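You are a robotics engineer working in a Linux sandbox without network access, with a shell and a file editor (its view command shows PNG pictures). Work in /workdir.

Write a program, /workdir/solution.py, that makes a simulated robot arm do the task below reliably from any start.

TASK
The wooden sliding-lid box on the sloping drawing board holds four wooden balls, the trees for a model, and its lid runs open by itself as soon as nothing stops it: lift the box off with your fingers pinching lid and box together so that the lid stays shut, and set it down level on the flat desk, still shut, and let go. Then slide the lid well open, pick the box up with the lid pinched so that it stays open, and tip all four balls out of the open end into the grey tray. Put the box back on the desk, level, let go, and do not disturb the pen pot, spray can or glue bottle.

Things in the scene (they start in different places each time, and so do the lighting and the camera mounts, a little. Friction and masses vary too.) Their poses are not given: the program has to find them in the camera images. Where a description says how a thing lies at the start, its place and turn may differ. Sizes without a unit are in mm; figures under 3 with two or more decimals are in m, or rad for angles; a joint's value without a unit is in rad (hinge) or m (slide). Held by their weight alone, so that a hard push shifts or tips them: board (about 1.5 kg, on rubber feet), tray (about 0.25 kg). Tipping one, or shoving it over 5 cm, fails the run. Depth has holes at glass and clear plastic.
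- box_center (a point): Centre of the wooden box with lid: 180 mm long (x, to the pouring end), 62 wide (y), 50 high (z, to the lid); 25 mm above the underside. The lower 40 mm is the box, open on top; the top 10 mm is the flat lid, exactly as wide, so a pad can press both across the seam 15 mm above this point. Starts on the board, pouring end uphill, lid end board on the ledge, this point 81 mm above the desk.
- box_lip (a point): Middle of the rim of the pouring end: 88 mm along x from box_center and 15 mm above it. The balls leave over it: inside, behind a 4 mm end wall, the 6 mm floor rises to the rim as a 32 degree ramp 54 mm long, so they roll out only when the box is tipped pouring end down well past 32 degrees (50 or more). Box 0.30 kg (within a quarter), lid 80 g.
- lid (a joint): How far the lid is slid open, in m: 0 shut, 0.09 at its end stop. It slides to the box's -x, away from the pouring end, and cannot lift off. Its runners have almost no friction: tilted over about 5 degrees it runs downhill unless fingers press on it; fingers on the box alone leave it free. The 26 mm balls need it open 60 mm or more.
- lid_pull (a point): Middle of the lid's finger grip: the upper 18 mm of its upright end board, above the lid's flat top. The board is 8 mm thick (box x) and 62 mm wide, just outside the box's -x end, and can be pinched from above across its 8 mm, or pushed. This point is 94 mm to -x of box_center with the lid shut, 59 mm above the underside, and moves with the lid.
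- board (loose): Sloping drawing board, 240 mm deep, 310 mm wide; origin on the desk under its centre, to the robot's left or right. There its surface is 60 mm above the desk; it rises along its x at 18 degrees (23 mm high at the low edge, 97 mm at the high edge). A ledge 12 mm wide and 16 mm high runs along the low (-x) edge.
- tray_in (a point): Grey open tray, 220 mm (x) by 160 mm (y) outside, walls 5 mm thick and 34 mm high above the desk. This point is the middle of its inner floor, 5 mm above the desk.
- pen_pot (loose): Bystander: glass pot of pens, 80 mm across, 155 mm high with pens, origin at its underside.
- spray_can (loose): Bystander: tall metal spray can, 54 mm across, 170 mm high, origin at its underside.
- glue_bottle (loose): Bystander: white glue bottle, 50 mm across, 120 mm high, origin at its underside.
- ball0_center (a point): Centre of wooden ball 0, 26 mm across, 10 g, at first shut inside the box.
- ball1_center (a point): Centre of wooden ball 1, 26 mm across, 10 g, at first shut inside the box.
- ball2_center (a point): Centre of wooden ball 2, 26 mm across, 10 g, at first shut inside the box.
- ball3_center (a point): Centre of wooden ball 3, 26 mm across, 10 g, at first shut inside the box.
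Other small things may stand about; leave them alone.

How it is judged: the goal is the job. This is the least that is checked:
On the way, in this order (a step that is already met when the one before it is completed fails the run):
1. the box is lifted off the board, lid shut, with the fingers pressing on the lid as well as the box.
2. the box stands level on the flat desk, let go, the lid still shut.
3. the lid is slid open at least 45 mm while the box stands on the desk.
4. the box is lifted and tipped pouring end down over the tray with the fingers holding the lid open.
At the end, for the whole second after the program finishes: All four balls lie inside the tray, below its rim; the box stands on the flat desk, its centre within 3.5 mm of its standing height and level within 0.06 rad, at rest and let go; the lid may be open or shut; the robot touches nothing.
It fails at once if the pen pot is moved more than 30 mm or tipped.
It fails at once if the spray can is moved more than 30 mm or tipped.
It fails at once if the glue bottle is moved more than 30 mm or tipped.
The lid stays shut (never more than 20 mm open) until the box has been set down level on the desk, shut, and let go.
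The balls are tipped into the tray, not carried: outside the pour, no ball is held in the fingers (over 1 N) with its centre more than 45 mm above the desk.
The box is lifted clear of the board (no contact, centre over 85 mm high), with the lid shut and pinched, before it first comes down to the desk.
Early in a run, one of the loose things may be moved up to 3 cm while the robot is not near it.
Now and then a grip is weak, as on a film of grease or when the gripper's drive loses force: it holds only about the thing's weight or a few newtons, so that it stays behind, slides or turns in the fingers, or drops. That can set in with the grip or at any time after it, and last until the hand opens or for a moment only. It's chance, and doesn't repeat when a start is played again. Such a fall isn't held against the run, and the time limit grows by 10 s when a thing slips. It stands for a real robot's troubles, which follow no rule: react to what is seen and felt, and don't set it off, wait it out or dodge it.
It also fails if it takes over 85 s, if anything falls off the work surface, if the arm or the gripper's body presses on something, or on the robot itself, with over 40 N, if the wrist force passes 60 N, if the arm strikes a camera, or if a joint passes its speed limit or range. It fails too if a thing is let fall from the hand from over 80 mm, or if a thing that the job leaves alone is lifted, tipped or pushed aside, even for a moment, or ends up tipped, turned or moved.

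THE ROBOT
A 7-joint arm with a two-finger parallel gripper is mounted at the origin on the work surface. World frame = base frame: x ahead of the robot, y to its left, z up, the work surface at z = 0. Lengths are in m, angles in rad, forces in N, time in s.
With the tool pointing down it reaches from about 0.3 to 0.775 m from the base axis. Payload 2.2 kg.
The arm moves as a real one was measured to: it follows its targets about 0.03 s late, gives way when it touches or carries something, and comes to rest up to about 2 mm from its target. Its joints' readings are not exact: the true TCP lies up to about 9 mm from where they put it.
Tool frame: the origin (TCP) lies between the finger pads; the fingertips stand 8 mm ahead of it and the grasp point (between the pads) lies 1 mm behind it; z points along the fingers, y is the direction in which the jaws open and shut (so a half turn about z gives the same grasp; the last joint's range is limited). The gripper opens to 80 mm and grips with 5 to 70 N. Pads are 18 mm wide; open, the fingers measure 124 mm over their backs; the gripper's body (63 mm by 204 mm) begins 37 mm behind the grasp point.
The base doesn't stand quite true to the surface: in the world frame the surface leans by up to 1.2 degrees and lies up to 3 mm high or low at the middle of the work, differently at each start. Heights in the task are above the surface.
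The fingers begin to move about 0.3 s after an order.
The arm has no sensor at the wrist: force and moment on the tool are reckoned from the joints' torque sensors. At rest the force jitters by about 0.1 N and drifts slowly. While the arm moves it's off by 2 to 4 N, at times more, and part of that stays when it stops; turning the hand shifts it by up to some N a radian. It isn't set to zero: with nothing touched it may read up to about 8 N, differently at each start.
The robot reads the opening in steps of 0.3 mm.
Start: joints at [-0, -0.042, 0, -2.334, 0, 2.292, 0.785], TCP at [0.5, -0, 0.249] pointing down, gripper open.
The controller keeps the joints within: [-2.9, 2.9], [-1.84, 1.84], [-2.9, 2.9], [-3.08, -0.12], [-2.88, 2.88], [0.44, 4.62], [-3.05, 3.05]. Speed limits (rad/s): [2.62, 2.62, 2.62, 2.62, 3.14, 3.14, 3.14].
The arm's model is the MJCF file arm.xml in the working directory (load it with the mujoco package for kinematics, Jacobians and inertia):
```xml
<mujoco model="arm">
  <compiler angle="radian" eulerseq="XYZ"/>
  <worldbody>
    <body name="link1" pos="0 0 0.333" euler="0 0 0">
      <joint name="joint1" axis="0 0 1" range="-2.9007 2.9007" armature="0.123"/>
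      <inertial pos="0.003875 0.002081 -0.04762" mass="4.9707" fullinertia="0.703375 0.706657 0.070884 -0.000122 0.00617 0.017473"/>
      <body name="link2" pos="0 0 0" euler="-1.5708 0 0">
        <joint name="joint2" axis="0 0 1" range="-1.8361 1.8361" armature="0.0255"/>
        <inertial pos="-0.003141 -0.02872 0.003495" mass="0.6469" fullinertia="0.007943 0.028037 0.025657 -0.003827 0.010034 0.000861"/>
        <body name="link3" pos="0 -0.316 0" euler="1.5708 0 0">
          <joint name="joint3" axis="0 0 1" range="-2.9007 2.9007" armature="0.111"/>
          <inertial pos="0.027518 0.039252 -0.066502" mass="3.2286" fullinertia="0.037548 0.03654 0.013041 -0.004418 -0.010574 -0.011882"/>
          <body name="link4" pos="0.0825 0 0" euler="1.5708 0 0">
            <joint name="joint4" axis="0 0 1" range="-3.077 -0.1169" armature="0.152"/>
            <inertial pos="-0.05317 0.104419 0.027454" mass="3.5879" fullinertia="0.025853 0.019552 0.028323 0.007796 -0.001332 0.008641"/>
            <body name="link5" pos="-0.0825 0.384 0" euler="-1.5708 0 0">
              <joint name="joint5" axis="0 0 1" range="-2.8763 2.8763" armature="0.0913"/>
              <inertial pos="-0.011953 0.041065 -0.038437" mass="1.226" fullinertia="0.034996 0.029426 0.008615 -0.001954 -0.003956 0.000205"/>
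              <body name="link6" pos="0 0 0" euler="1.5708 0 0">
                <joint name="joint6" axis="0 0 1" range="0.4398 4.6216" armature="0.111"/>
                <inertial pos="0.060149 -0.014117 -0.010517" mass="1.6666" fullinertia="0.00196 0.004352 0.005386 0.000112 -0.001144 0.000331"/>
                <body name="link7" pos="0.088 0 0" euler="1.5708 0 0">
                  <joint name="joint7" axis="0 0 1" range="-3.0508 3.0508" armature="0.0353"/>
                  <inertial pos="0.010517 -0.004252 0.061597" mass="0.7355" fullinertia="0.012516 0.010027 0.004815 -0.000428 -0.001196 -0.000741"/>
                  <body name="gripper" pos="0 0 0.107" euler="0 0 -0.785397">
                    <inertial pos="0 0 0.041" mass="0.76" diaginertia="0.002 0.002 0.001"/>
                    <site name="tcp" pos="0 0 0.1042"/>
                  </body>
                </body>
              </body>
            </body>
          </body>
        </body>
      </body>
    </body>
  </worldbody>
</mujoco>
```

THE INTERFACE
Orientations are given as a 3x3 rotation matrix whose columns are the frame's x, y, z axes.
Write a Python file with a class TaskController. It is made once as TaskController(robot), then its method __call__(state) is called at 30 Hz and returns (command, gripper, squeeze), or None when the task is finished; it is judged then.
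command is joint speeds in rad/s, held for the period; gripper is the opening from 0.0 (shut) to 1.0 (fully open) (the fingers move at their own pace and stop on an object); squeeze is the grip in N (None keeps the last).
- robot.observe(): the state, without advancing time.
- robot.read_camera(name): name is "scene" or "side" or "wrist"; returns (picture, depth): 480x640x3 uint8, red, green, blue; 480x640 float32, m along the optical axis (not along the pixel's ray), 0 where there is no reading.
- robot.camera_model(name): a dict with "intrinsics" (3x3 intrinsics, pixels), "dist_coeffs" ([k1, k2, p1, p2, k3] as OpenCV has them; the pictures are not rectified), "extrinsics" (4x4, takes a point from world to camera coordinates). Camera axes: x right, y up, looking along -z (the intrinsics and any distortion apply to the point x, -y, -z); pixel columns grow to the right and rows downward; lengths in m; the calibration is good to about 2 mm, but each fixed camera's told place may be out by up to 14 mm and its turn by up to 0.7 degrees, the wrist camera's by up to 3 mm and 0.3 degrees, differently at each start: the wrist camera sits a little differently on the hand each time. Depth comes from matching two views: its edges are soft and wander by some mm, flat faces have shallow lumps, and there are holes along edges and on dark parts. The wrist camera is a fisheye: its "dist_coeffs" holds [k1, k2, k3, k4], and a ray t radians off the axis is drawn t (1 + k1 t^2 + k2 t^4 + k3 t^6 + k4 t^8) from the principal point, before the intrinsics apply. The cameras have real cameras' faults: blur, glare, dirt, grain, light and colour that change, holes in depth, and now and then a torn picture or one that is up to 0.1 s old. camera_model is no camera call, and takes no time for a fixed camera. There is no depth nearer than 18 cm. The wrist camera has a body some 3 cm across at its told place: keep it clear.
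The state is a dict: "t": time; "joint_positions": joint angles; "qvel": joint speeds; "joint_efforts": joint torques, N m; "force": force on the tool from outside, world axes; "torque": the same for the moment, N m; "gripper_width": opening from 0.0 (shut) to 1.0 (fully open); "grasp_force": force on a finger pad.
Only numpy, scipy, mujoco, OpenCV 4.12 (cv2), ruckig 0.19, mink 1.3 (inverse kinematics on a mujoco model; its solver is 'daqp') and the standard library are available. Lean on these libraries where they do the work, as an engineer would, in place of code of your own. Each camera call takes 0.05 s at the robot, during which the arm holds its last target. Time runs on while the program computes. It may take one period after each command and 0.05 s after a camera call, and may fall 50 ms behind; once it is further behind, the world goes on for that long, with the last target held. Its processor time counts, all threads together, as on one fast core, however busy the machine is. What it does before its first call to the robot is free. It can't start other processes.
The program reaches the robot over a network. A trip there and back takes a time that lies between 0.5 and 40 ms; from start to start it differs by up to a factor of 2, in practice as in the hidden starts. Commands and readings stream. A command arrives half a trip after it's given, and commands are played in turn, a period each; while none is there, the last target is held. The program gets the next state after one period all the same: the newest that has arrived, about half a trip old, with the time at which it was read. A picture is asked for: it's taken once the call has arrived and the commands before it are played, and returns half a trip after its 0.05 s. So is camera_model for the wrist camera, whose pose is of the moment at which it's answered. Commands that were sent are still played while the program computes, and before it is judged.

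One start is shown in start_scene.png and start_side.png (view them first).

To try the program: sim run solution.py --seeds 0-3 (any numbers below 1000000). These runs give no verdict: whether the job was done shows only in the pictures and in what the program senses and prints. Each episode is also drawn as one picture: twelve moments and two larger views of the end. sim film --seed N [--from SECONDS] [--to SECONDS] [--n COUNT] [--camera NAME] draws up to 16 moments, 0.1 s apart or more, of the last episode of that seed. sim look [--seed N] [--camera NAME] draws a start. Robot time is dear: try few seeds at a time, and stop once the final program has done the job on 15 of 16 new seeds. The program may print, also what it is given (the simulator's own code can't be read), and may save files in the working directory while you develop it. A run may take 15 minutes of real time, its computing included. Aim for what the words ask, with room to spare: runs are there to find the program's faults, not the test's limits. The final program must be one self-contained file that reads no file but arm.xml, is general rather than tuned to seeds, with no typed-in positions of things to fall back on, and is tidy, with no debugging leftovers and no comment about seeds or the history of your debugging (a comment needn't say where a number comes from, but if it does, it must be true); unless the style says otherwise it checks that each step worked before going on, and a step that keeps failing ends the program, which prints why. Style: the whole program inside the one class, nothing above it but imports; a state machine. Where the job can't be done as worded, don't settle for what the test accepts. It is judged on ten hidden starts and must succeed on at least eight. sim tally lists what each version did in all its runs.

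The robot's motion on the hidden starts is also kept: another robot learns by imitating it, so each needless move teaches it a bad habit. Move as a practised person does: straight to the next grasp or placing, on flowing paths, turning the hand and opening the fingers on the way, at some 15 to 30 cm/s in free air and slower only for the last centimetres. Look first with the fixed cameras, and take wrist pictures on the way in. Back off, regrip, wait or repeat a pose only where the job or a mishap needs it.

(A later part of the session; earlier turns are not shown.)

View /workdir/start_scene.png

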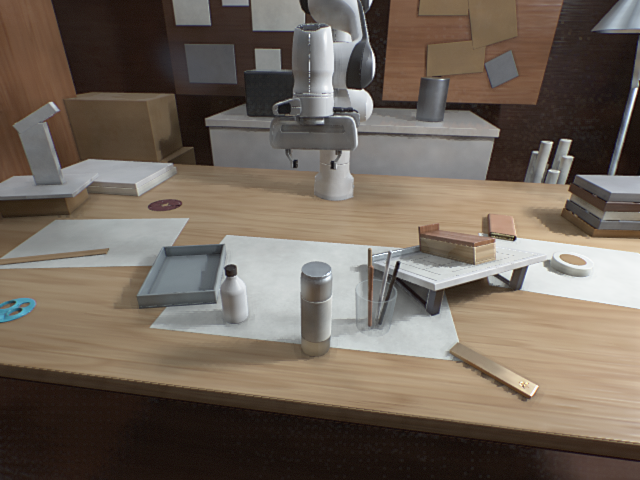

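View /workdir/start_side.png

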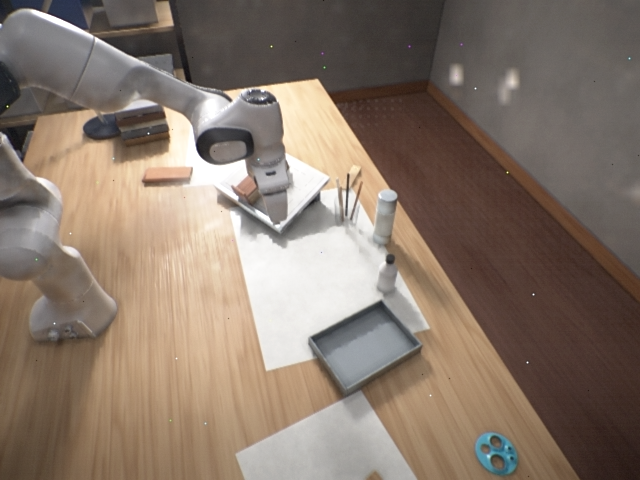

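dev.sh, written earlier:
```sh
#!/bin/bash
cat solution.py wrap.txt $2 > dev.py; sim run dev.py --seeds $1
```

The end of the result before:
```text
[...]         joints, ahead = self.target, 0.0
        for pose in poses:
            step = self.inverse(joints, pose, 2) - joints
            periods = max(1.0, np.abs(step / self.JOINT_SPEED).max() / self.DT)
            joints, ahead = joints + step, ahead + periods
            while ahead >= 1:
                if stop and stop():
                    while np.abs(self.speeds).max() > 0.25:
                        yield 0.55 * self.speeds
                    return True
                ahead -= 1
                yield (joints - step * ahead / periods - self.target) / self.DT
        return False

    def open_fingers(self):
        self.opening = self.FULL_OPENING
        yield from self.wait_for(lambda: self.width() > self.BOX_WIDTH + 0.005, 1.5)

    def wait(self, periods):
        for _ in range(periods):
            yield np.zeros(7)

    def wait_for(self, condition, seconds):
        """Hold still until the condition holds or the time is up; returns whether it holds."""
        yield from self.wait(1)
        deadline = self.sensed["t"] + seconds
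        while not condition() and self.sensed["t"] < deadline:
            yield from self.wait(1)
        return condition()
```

```bash
cd /workdir; md5sum solution.py; sim run solution.py --seeds 200-207 | grep -v 'printed\|drawn'; sim run solution.py --seeds 208-215 | grep -v 'printed\|drawn'; python - <<'E'
import cv2,glob,numpy as np
t=[]
for s in range(200,216):
    im=cv2.imread(glob.glob(f'pics/film_*_{s}.png')[0])[675:];im=cv2.resize(im,(960,360));cv2.putText(im,str(s),(400,30),0,1,(0,255,0),2);t.append(im)
for k in (0,1): cv2.imwrite(f'e{k}.png',np.vstack([np.hstack(t[i:i+2]) for i in range(8*k,8*k+8,2)]))
E
```

View /workdir/e0.png

View /workdir/e1.png

```text
50311bddacf0818dbfd18188c125ad69  solution.py
seed 200: ran (19.73 s, 0.31 s of it while the program computed)
  peaks (forces smoothed over 0.04 s; joint_speed as a share of its limit): {'wrist_N': 12.51, 'joint_speed': 0.76}
    18.2 s: done: four balls lie in the tray and the box stands on the desk.
seed 201: ran (20.21 s, 0.31 s of it while the program computed)
  peaks (forces smoothed over 0.04 s; joint_speed as a share of its limit): {'wrist_N': 9.26, 'joint_speed': 0.46}
    18.7 s: done: four balls lie in the tray and the box stands on the desk.
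seed 202: ran (21.49 s, 0.28 s of it while the program computed)
  peaks (forces smoothed over 0.04 s; joint_speed as a share of its limit): {'wrist_N': 16.14, 'joint_speed': 0.71}
    20.0 s: done: four balls lie in the tray and the box stands on the desk.
seed 203: ran (19.43 s, 0.27 s of it while the program computed)
  peaks (forces smoothed over 0.04 s; joint_speed as a share of its limit): {'wrist_N': 12.11, 'joint_speed': 0.52}
    17.9 s: done: four balls lie in the tray and the box stands on the desk.
seed 204: ran (20.61 s, 0.32 s of it while the program computed)
  peaks (forces smoothed over 0.04 s; joint_speed as a share of its limit): {'wrist_N': 10.37, 'joint_speed': 0.35}
    19.1 s: done: four balls lie in the tray and the box stands on the desk.
seed 205: ran (20.41 s, 0.33 s of it while the program computed)
  peaks (forces smoothed over 0.04 s; joint_speed as a share of its limit): {'wrist_N': 14.95, 'joint_speed': 0.66}
    18.9 s: done: four balls lie in the tray and the box stands on the desk.
seed 206: ran (20.7 s, 0.28 s of it while the program computed)
  peaks (forces smoothed over 0.04 s; joint_speed as a share of its limit): {'wrist_N': 10.59, 'joint_speed': 0.44}
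    19.2 s: done: four balls lie in the tray and the box stands on the desk.
seed 207: ran (20.11 s, 0.29 s of it while the program computed)
  peaks (forces smoothed over 0.04 s; joint_speed as a share of its limit): {'wrist_N': 10.06, 'joint_speed': 0.61}
    18.6 s: done: four balls lie in the tray and the box stands on the desk.
8 run
seed 208: ran (21.43 s, 0.32 s of it while the program computed)
  peaks (forces smoothed over 0.04 s; joint_speed as a share of its limit): {'wrist_N': 8.11, 'joint_speed': 0.69}
    19.9 s: done: four balls lie in the tray and the box stands on the desk.
seed 209: ran (19.82 s, 0.31 s of it while the program computed)
  peaks (forces smoothed over 0.04 s; joint_speed as a share of its limit): {'wrist_N': 12.1, 'joint_speed': 0.67}
    18.3 s: done: four balls lie in the tray and the box stands on the desk.
seed 210: ran (21.52 s, 0.3 s of it while the program computed)
  peaks (forces smoothed over 0.04 s; joint_speed as a share of its limit): {'wrist_N': 9.41, 'joint_speed': 0.55}
    20.0 s: done: four balls lie in the tray and the box stands on the desk.
seed 211: ran (20.49 s, 0.24 s of it while the program computed)
  peaks (forces smoothed over 0.04 s; joint_speed as a share of its limit): {'wrist_N': 10.19, 'joint_speed': 0.61}
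    19.0 s: done: four balls lie in the tray and the box stands on the desk.
seed 212: ran (19.87 s, 0.32 s of it while the program computed)
  peaks (forces smoothed over 0.04 s; joint_speed as a share of its limit): {'wrist_N': 10.38, 'joint_speed': 0.55}
    18.4 s: done: four balls lie in the tray and the box stands on the desk.
seed 213: ran (19.24 s, 0.28 s of it while the program computed)
  peaks (forces smoothed over 0.04 s; joint_speed as a share of its limit): {'wrist_N': 8.87, 'joint_speed': 0.71}
    17.7 s: done: four balls lie in the tray and the box stands on the desk.
seed 214: ran (21.02 s, 0.25 s of it while the program computed)
  peaks (forces smoothed over 0.04 s; joint_speed as a share of its limit): {'wrist_N': 9.77, 'joint_speed': 0.48}
    19.5 s: done: four balls lie in the tray and the box stands on the desk.
seed 215: ran (19.31 s, 0.28 s of it while the program computed)
  peaks (forces smoothed over 0.04 s; joint_speed as a share of its limit): {'wrist_N': 10.1, 'joint_speed': 0.71}
    17.8 s: done: four balls lie in the tray and the box stands on the desk.
8 run
```

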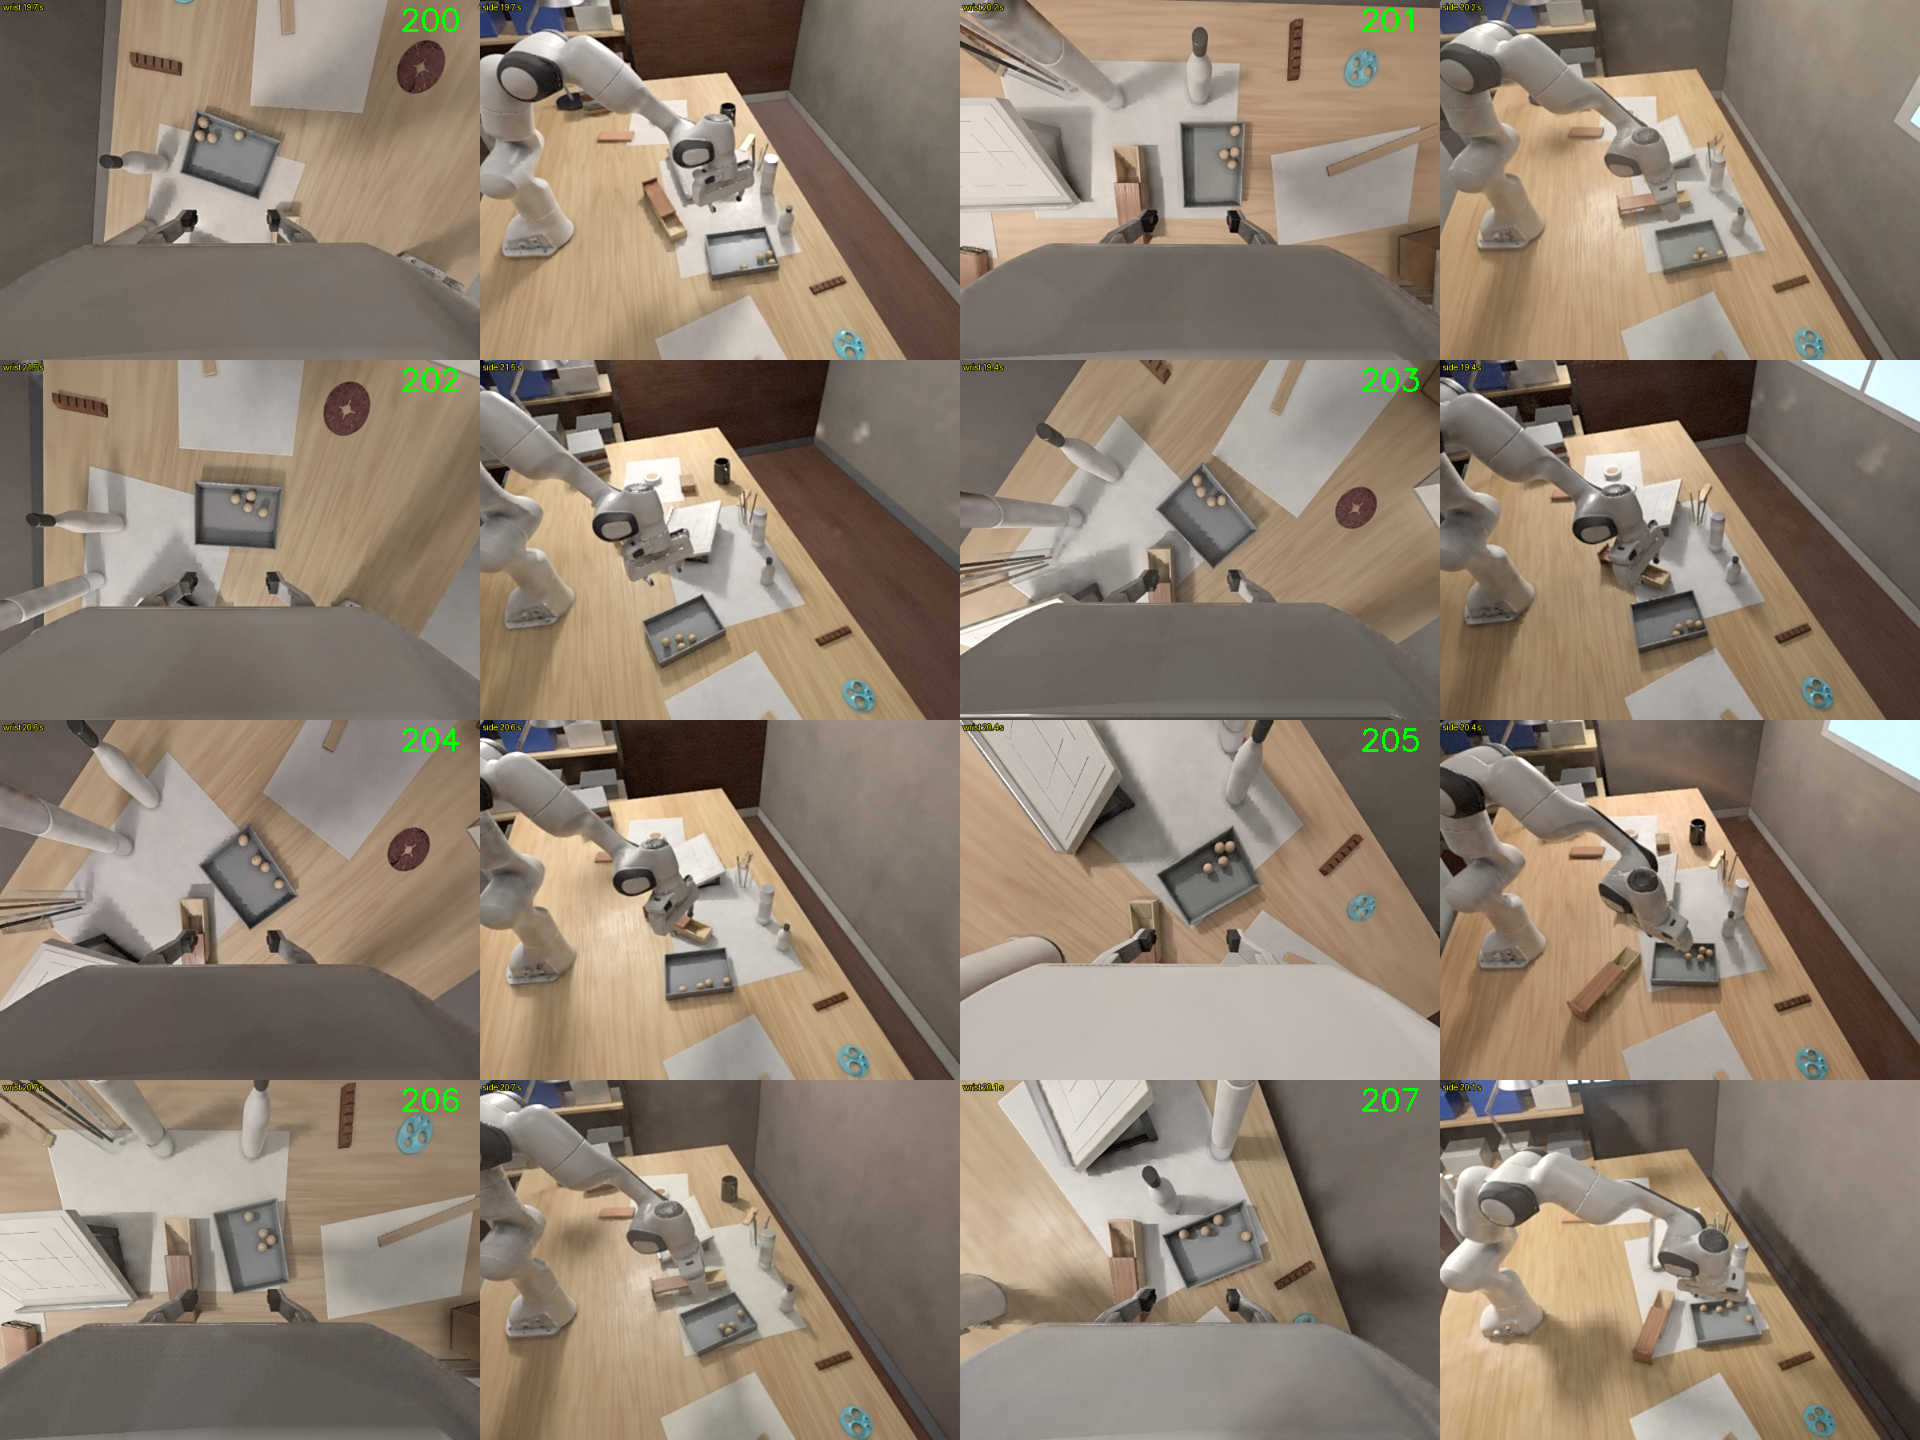

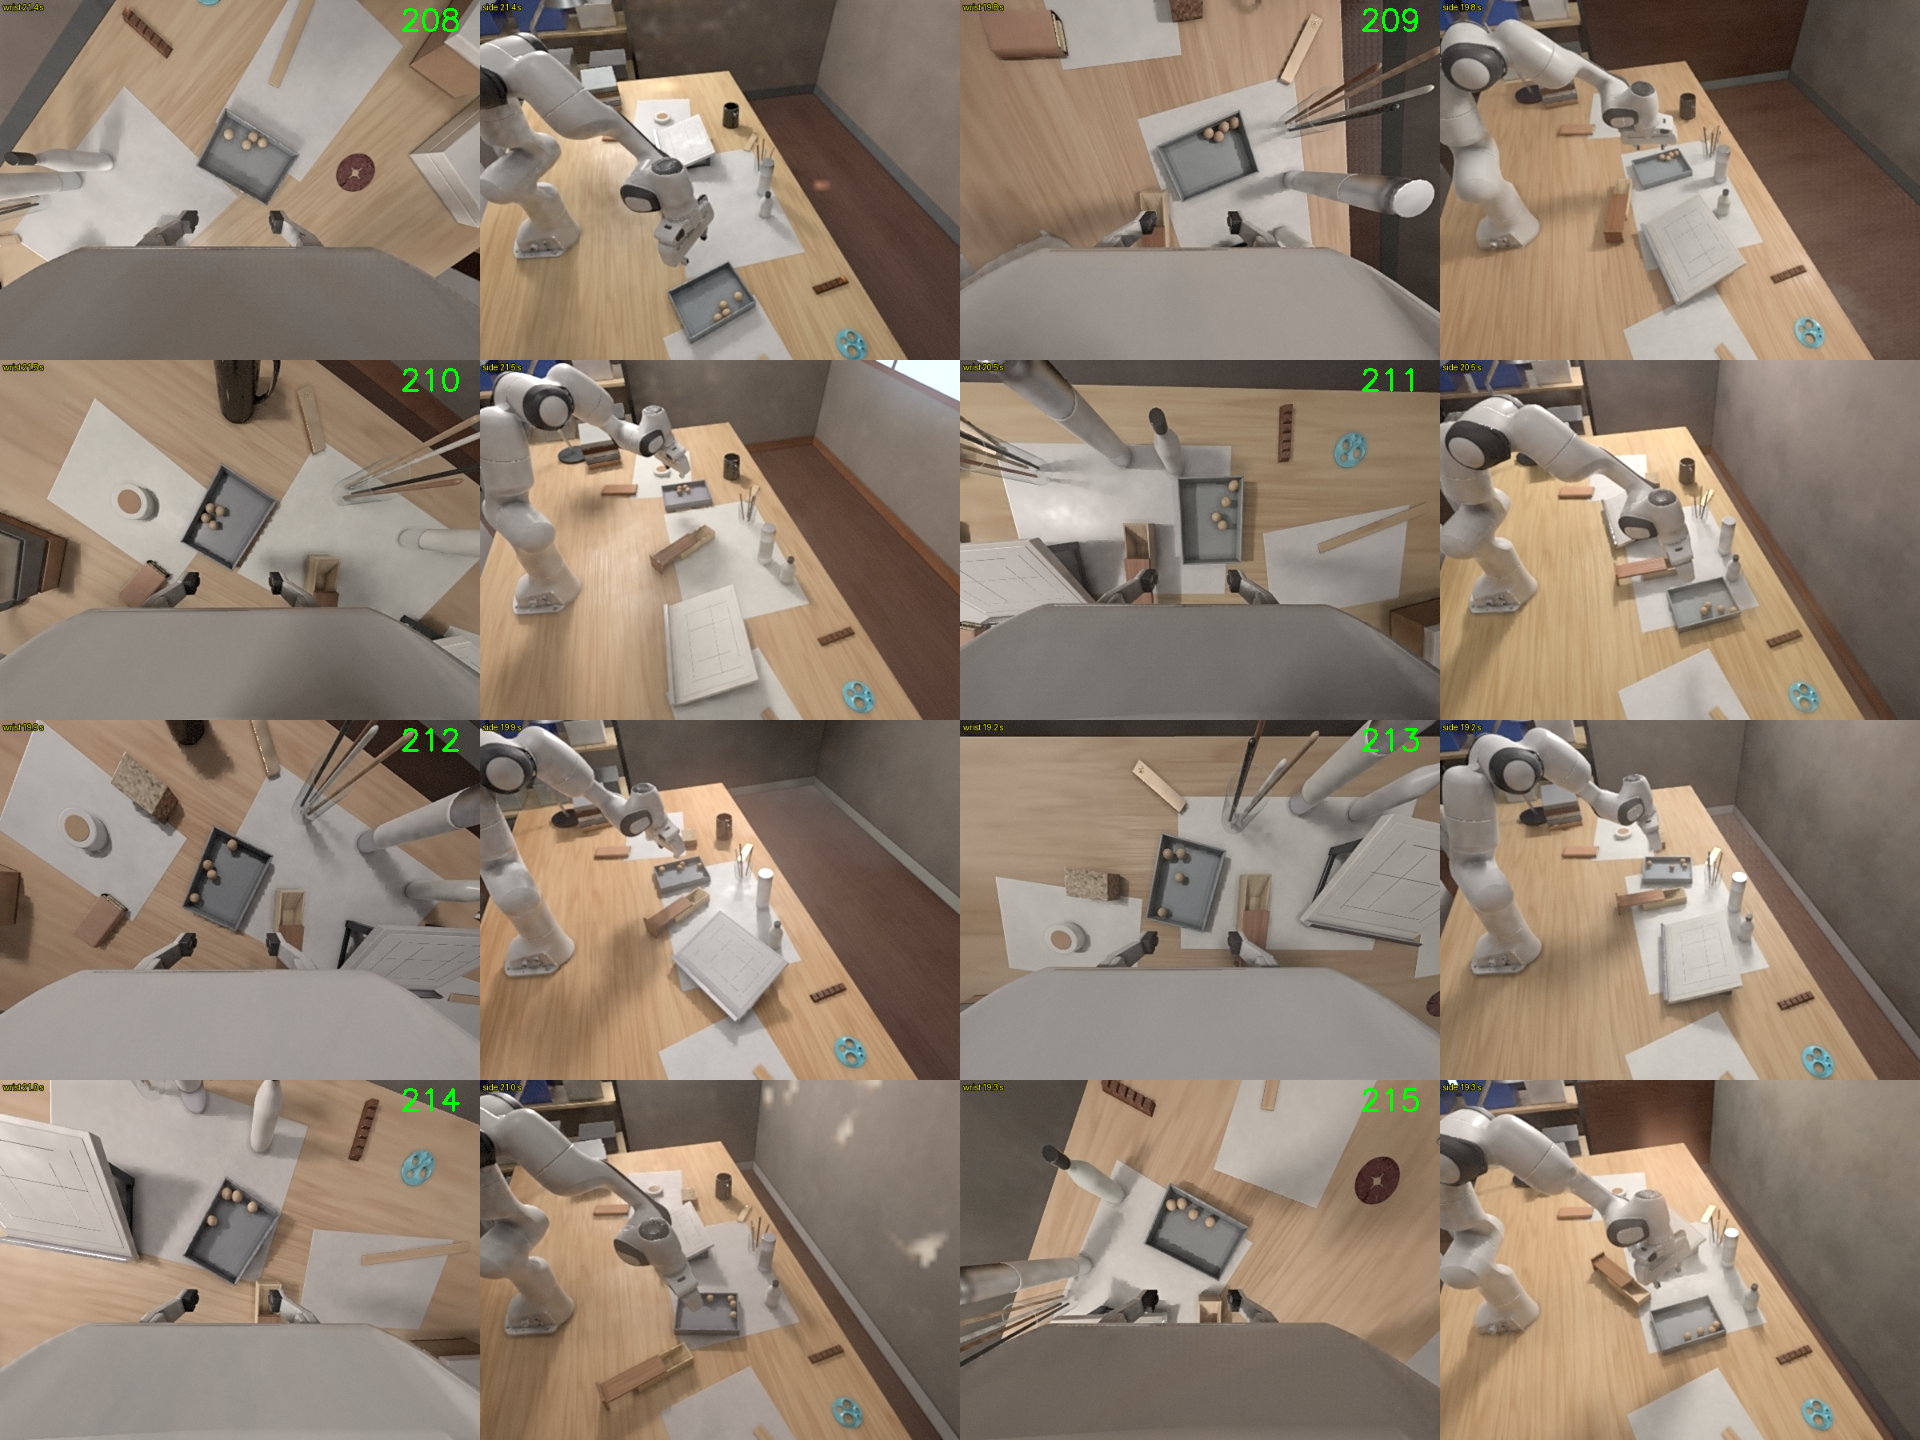

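```bash
cd /workdir; python - <<'E'
import cv2,glob,numpy as np
t=[]
for s in (202,208,214):
    im=cv2.imread(glob.glob(f'pics/film_*_{s}.png')[0])
    t.append(np.hstack([cv2.resize(im[r*225:r*225+225,c*300:c*300+300],None,fx=1.6,fy=1.6) for r,c in ((0,0),(1,0),(1,3),(2,3))]))
cv2.imwrite('m.png',np.vstack(t))
E
sim tally solution.py; md5sum solution.py; grep -n -i 'seed\|debug\|todo' solution.py; mkdir -p dev && mv *.txt e[0-9].py ed.py t.py v*.py cap.py off.py mock.py bl.py pl.py sn.py ends.py dev.py dev.sh a.png e0.png e1.png m2.png d dev/; ls
```

View /workdir/m.png

```text
versions 1-7: 28 runs
version 8, dev.py: 1 runs, on seeds 16; peak wrist force 14 N, highest fall 56 mm, largest shift of a thing to be left alone 0 mm
version 9, dev.py: 1 runs, on seeds 17; peak wrist force 12 N, highest fall 44 mm, largest shift of a thing to be left alone 0 mm
version 10, dev.py: 1 runs, on seeds 15; peak wrist force 10 N, highest fall 98 mm, largest shift of a thing to be left alone 0 mm
version 11, dev.py: 1 runs, on seeds 18; peak wrist force 11 N, highest fall 37 mm, largest shift of a thing to be left alone 0 mm
version 12, dev.py: 1 runs, on seeds 19; peak wrist force 13 N, highest fall 30 mm, largest shift of a thing to be left alone 0 mm
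version 13, dev.py: 1 runs, on seeds 20; peak wrist force 11 N, highest fall 40 mm, largest shift of a thing to be left alone 0 mm
version 14, dev.py: 1 runs, on seeds 21; peak wrist force 17 N, highest fall 44 mm, largest shift of a thing to be left alone 0 mm
version 15, dev.py: 1 runs, on seeds 22; peak wrist force 7 N, highest fall 38 mm, largest shift of a thing to be left alone 0 mm
version 16, dev.py: 1 runs, on seeds 23; peak wrist force 16 N, highest fall 41 mm, largest shift of a thing to be left alone 0 mm
version 17, solution.py: 8 runs, on seeds 100-107; peak wrist force 17 N, highest fall 46 mm, largest shift of a thing to be left alone 0 mm
version 18, dev.py: 1 runs, on seeds 102; peak wrist force 10 N, highest fall 31 mm, largest shift of a thing to be left alone 0 mm
version 19, solution.py as it stands: 16 runs, on seeds 200-215; peak wrist force 16 N, highest fall 57 mm, largest shift of a thing to be left alone 0 mm
50311bddacf0818dbfd18188c125ad69  solution.py
arm.xml
dev
m.png
pics
solution.py
start_scene.png
start_side.png
```

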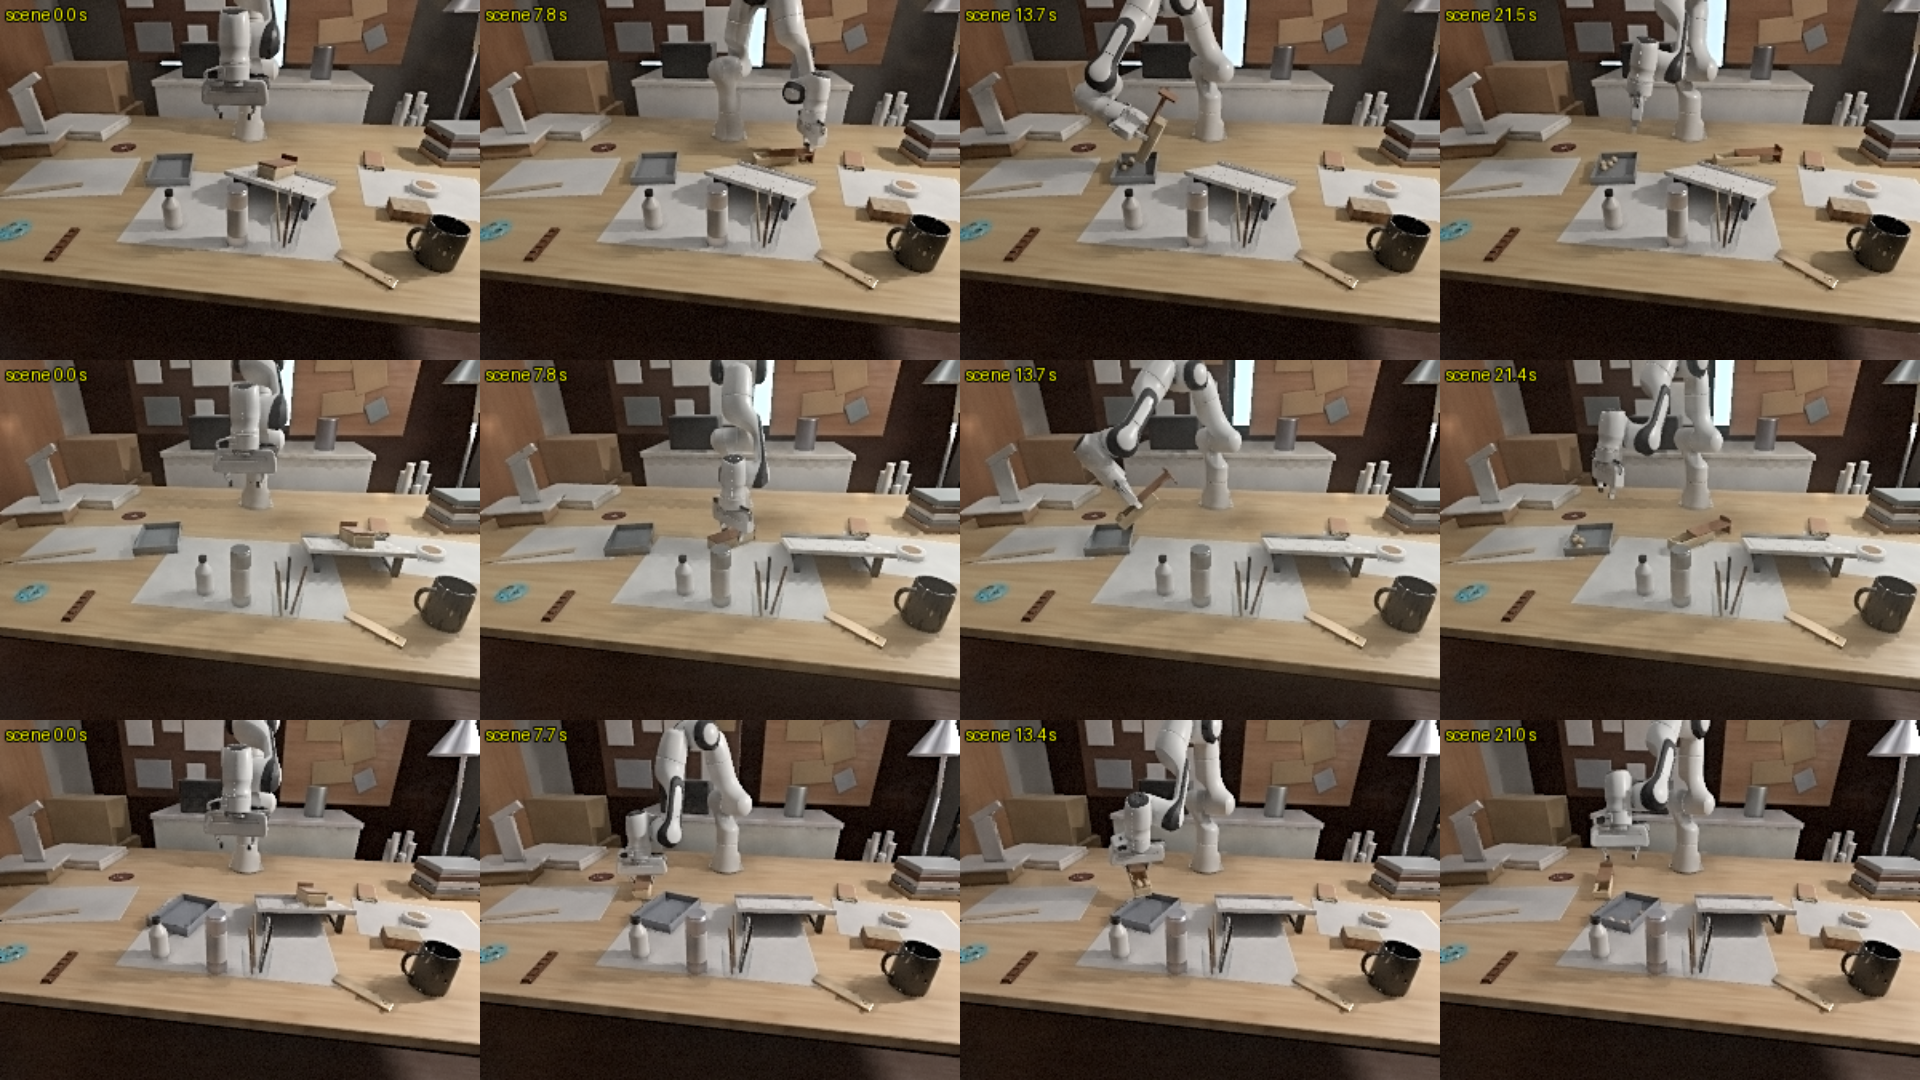

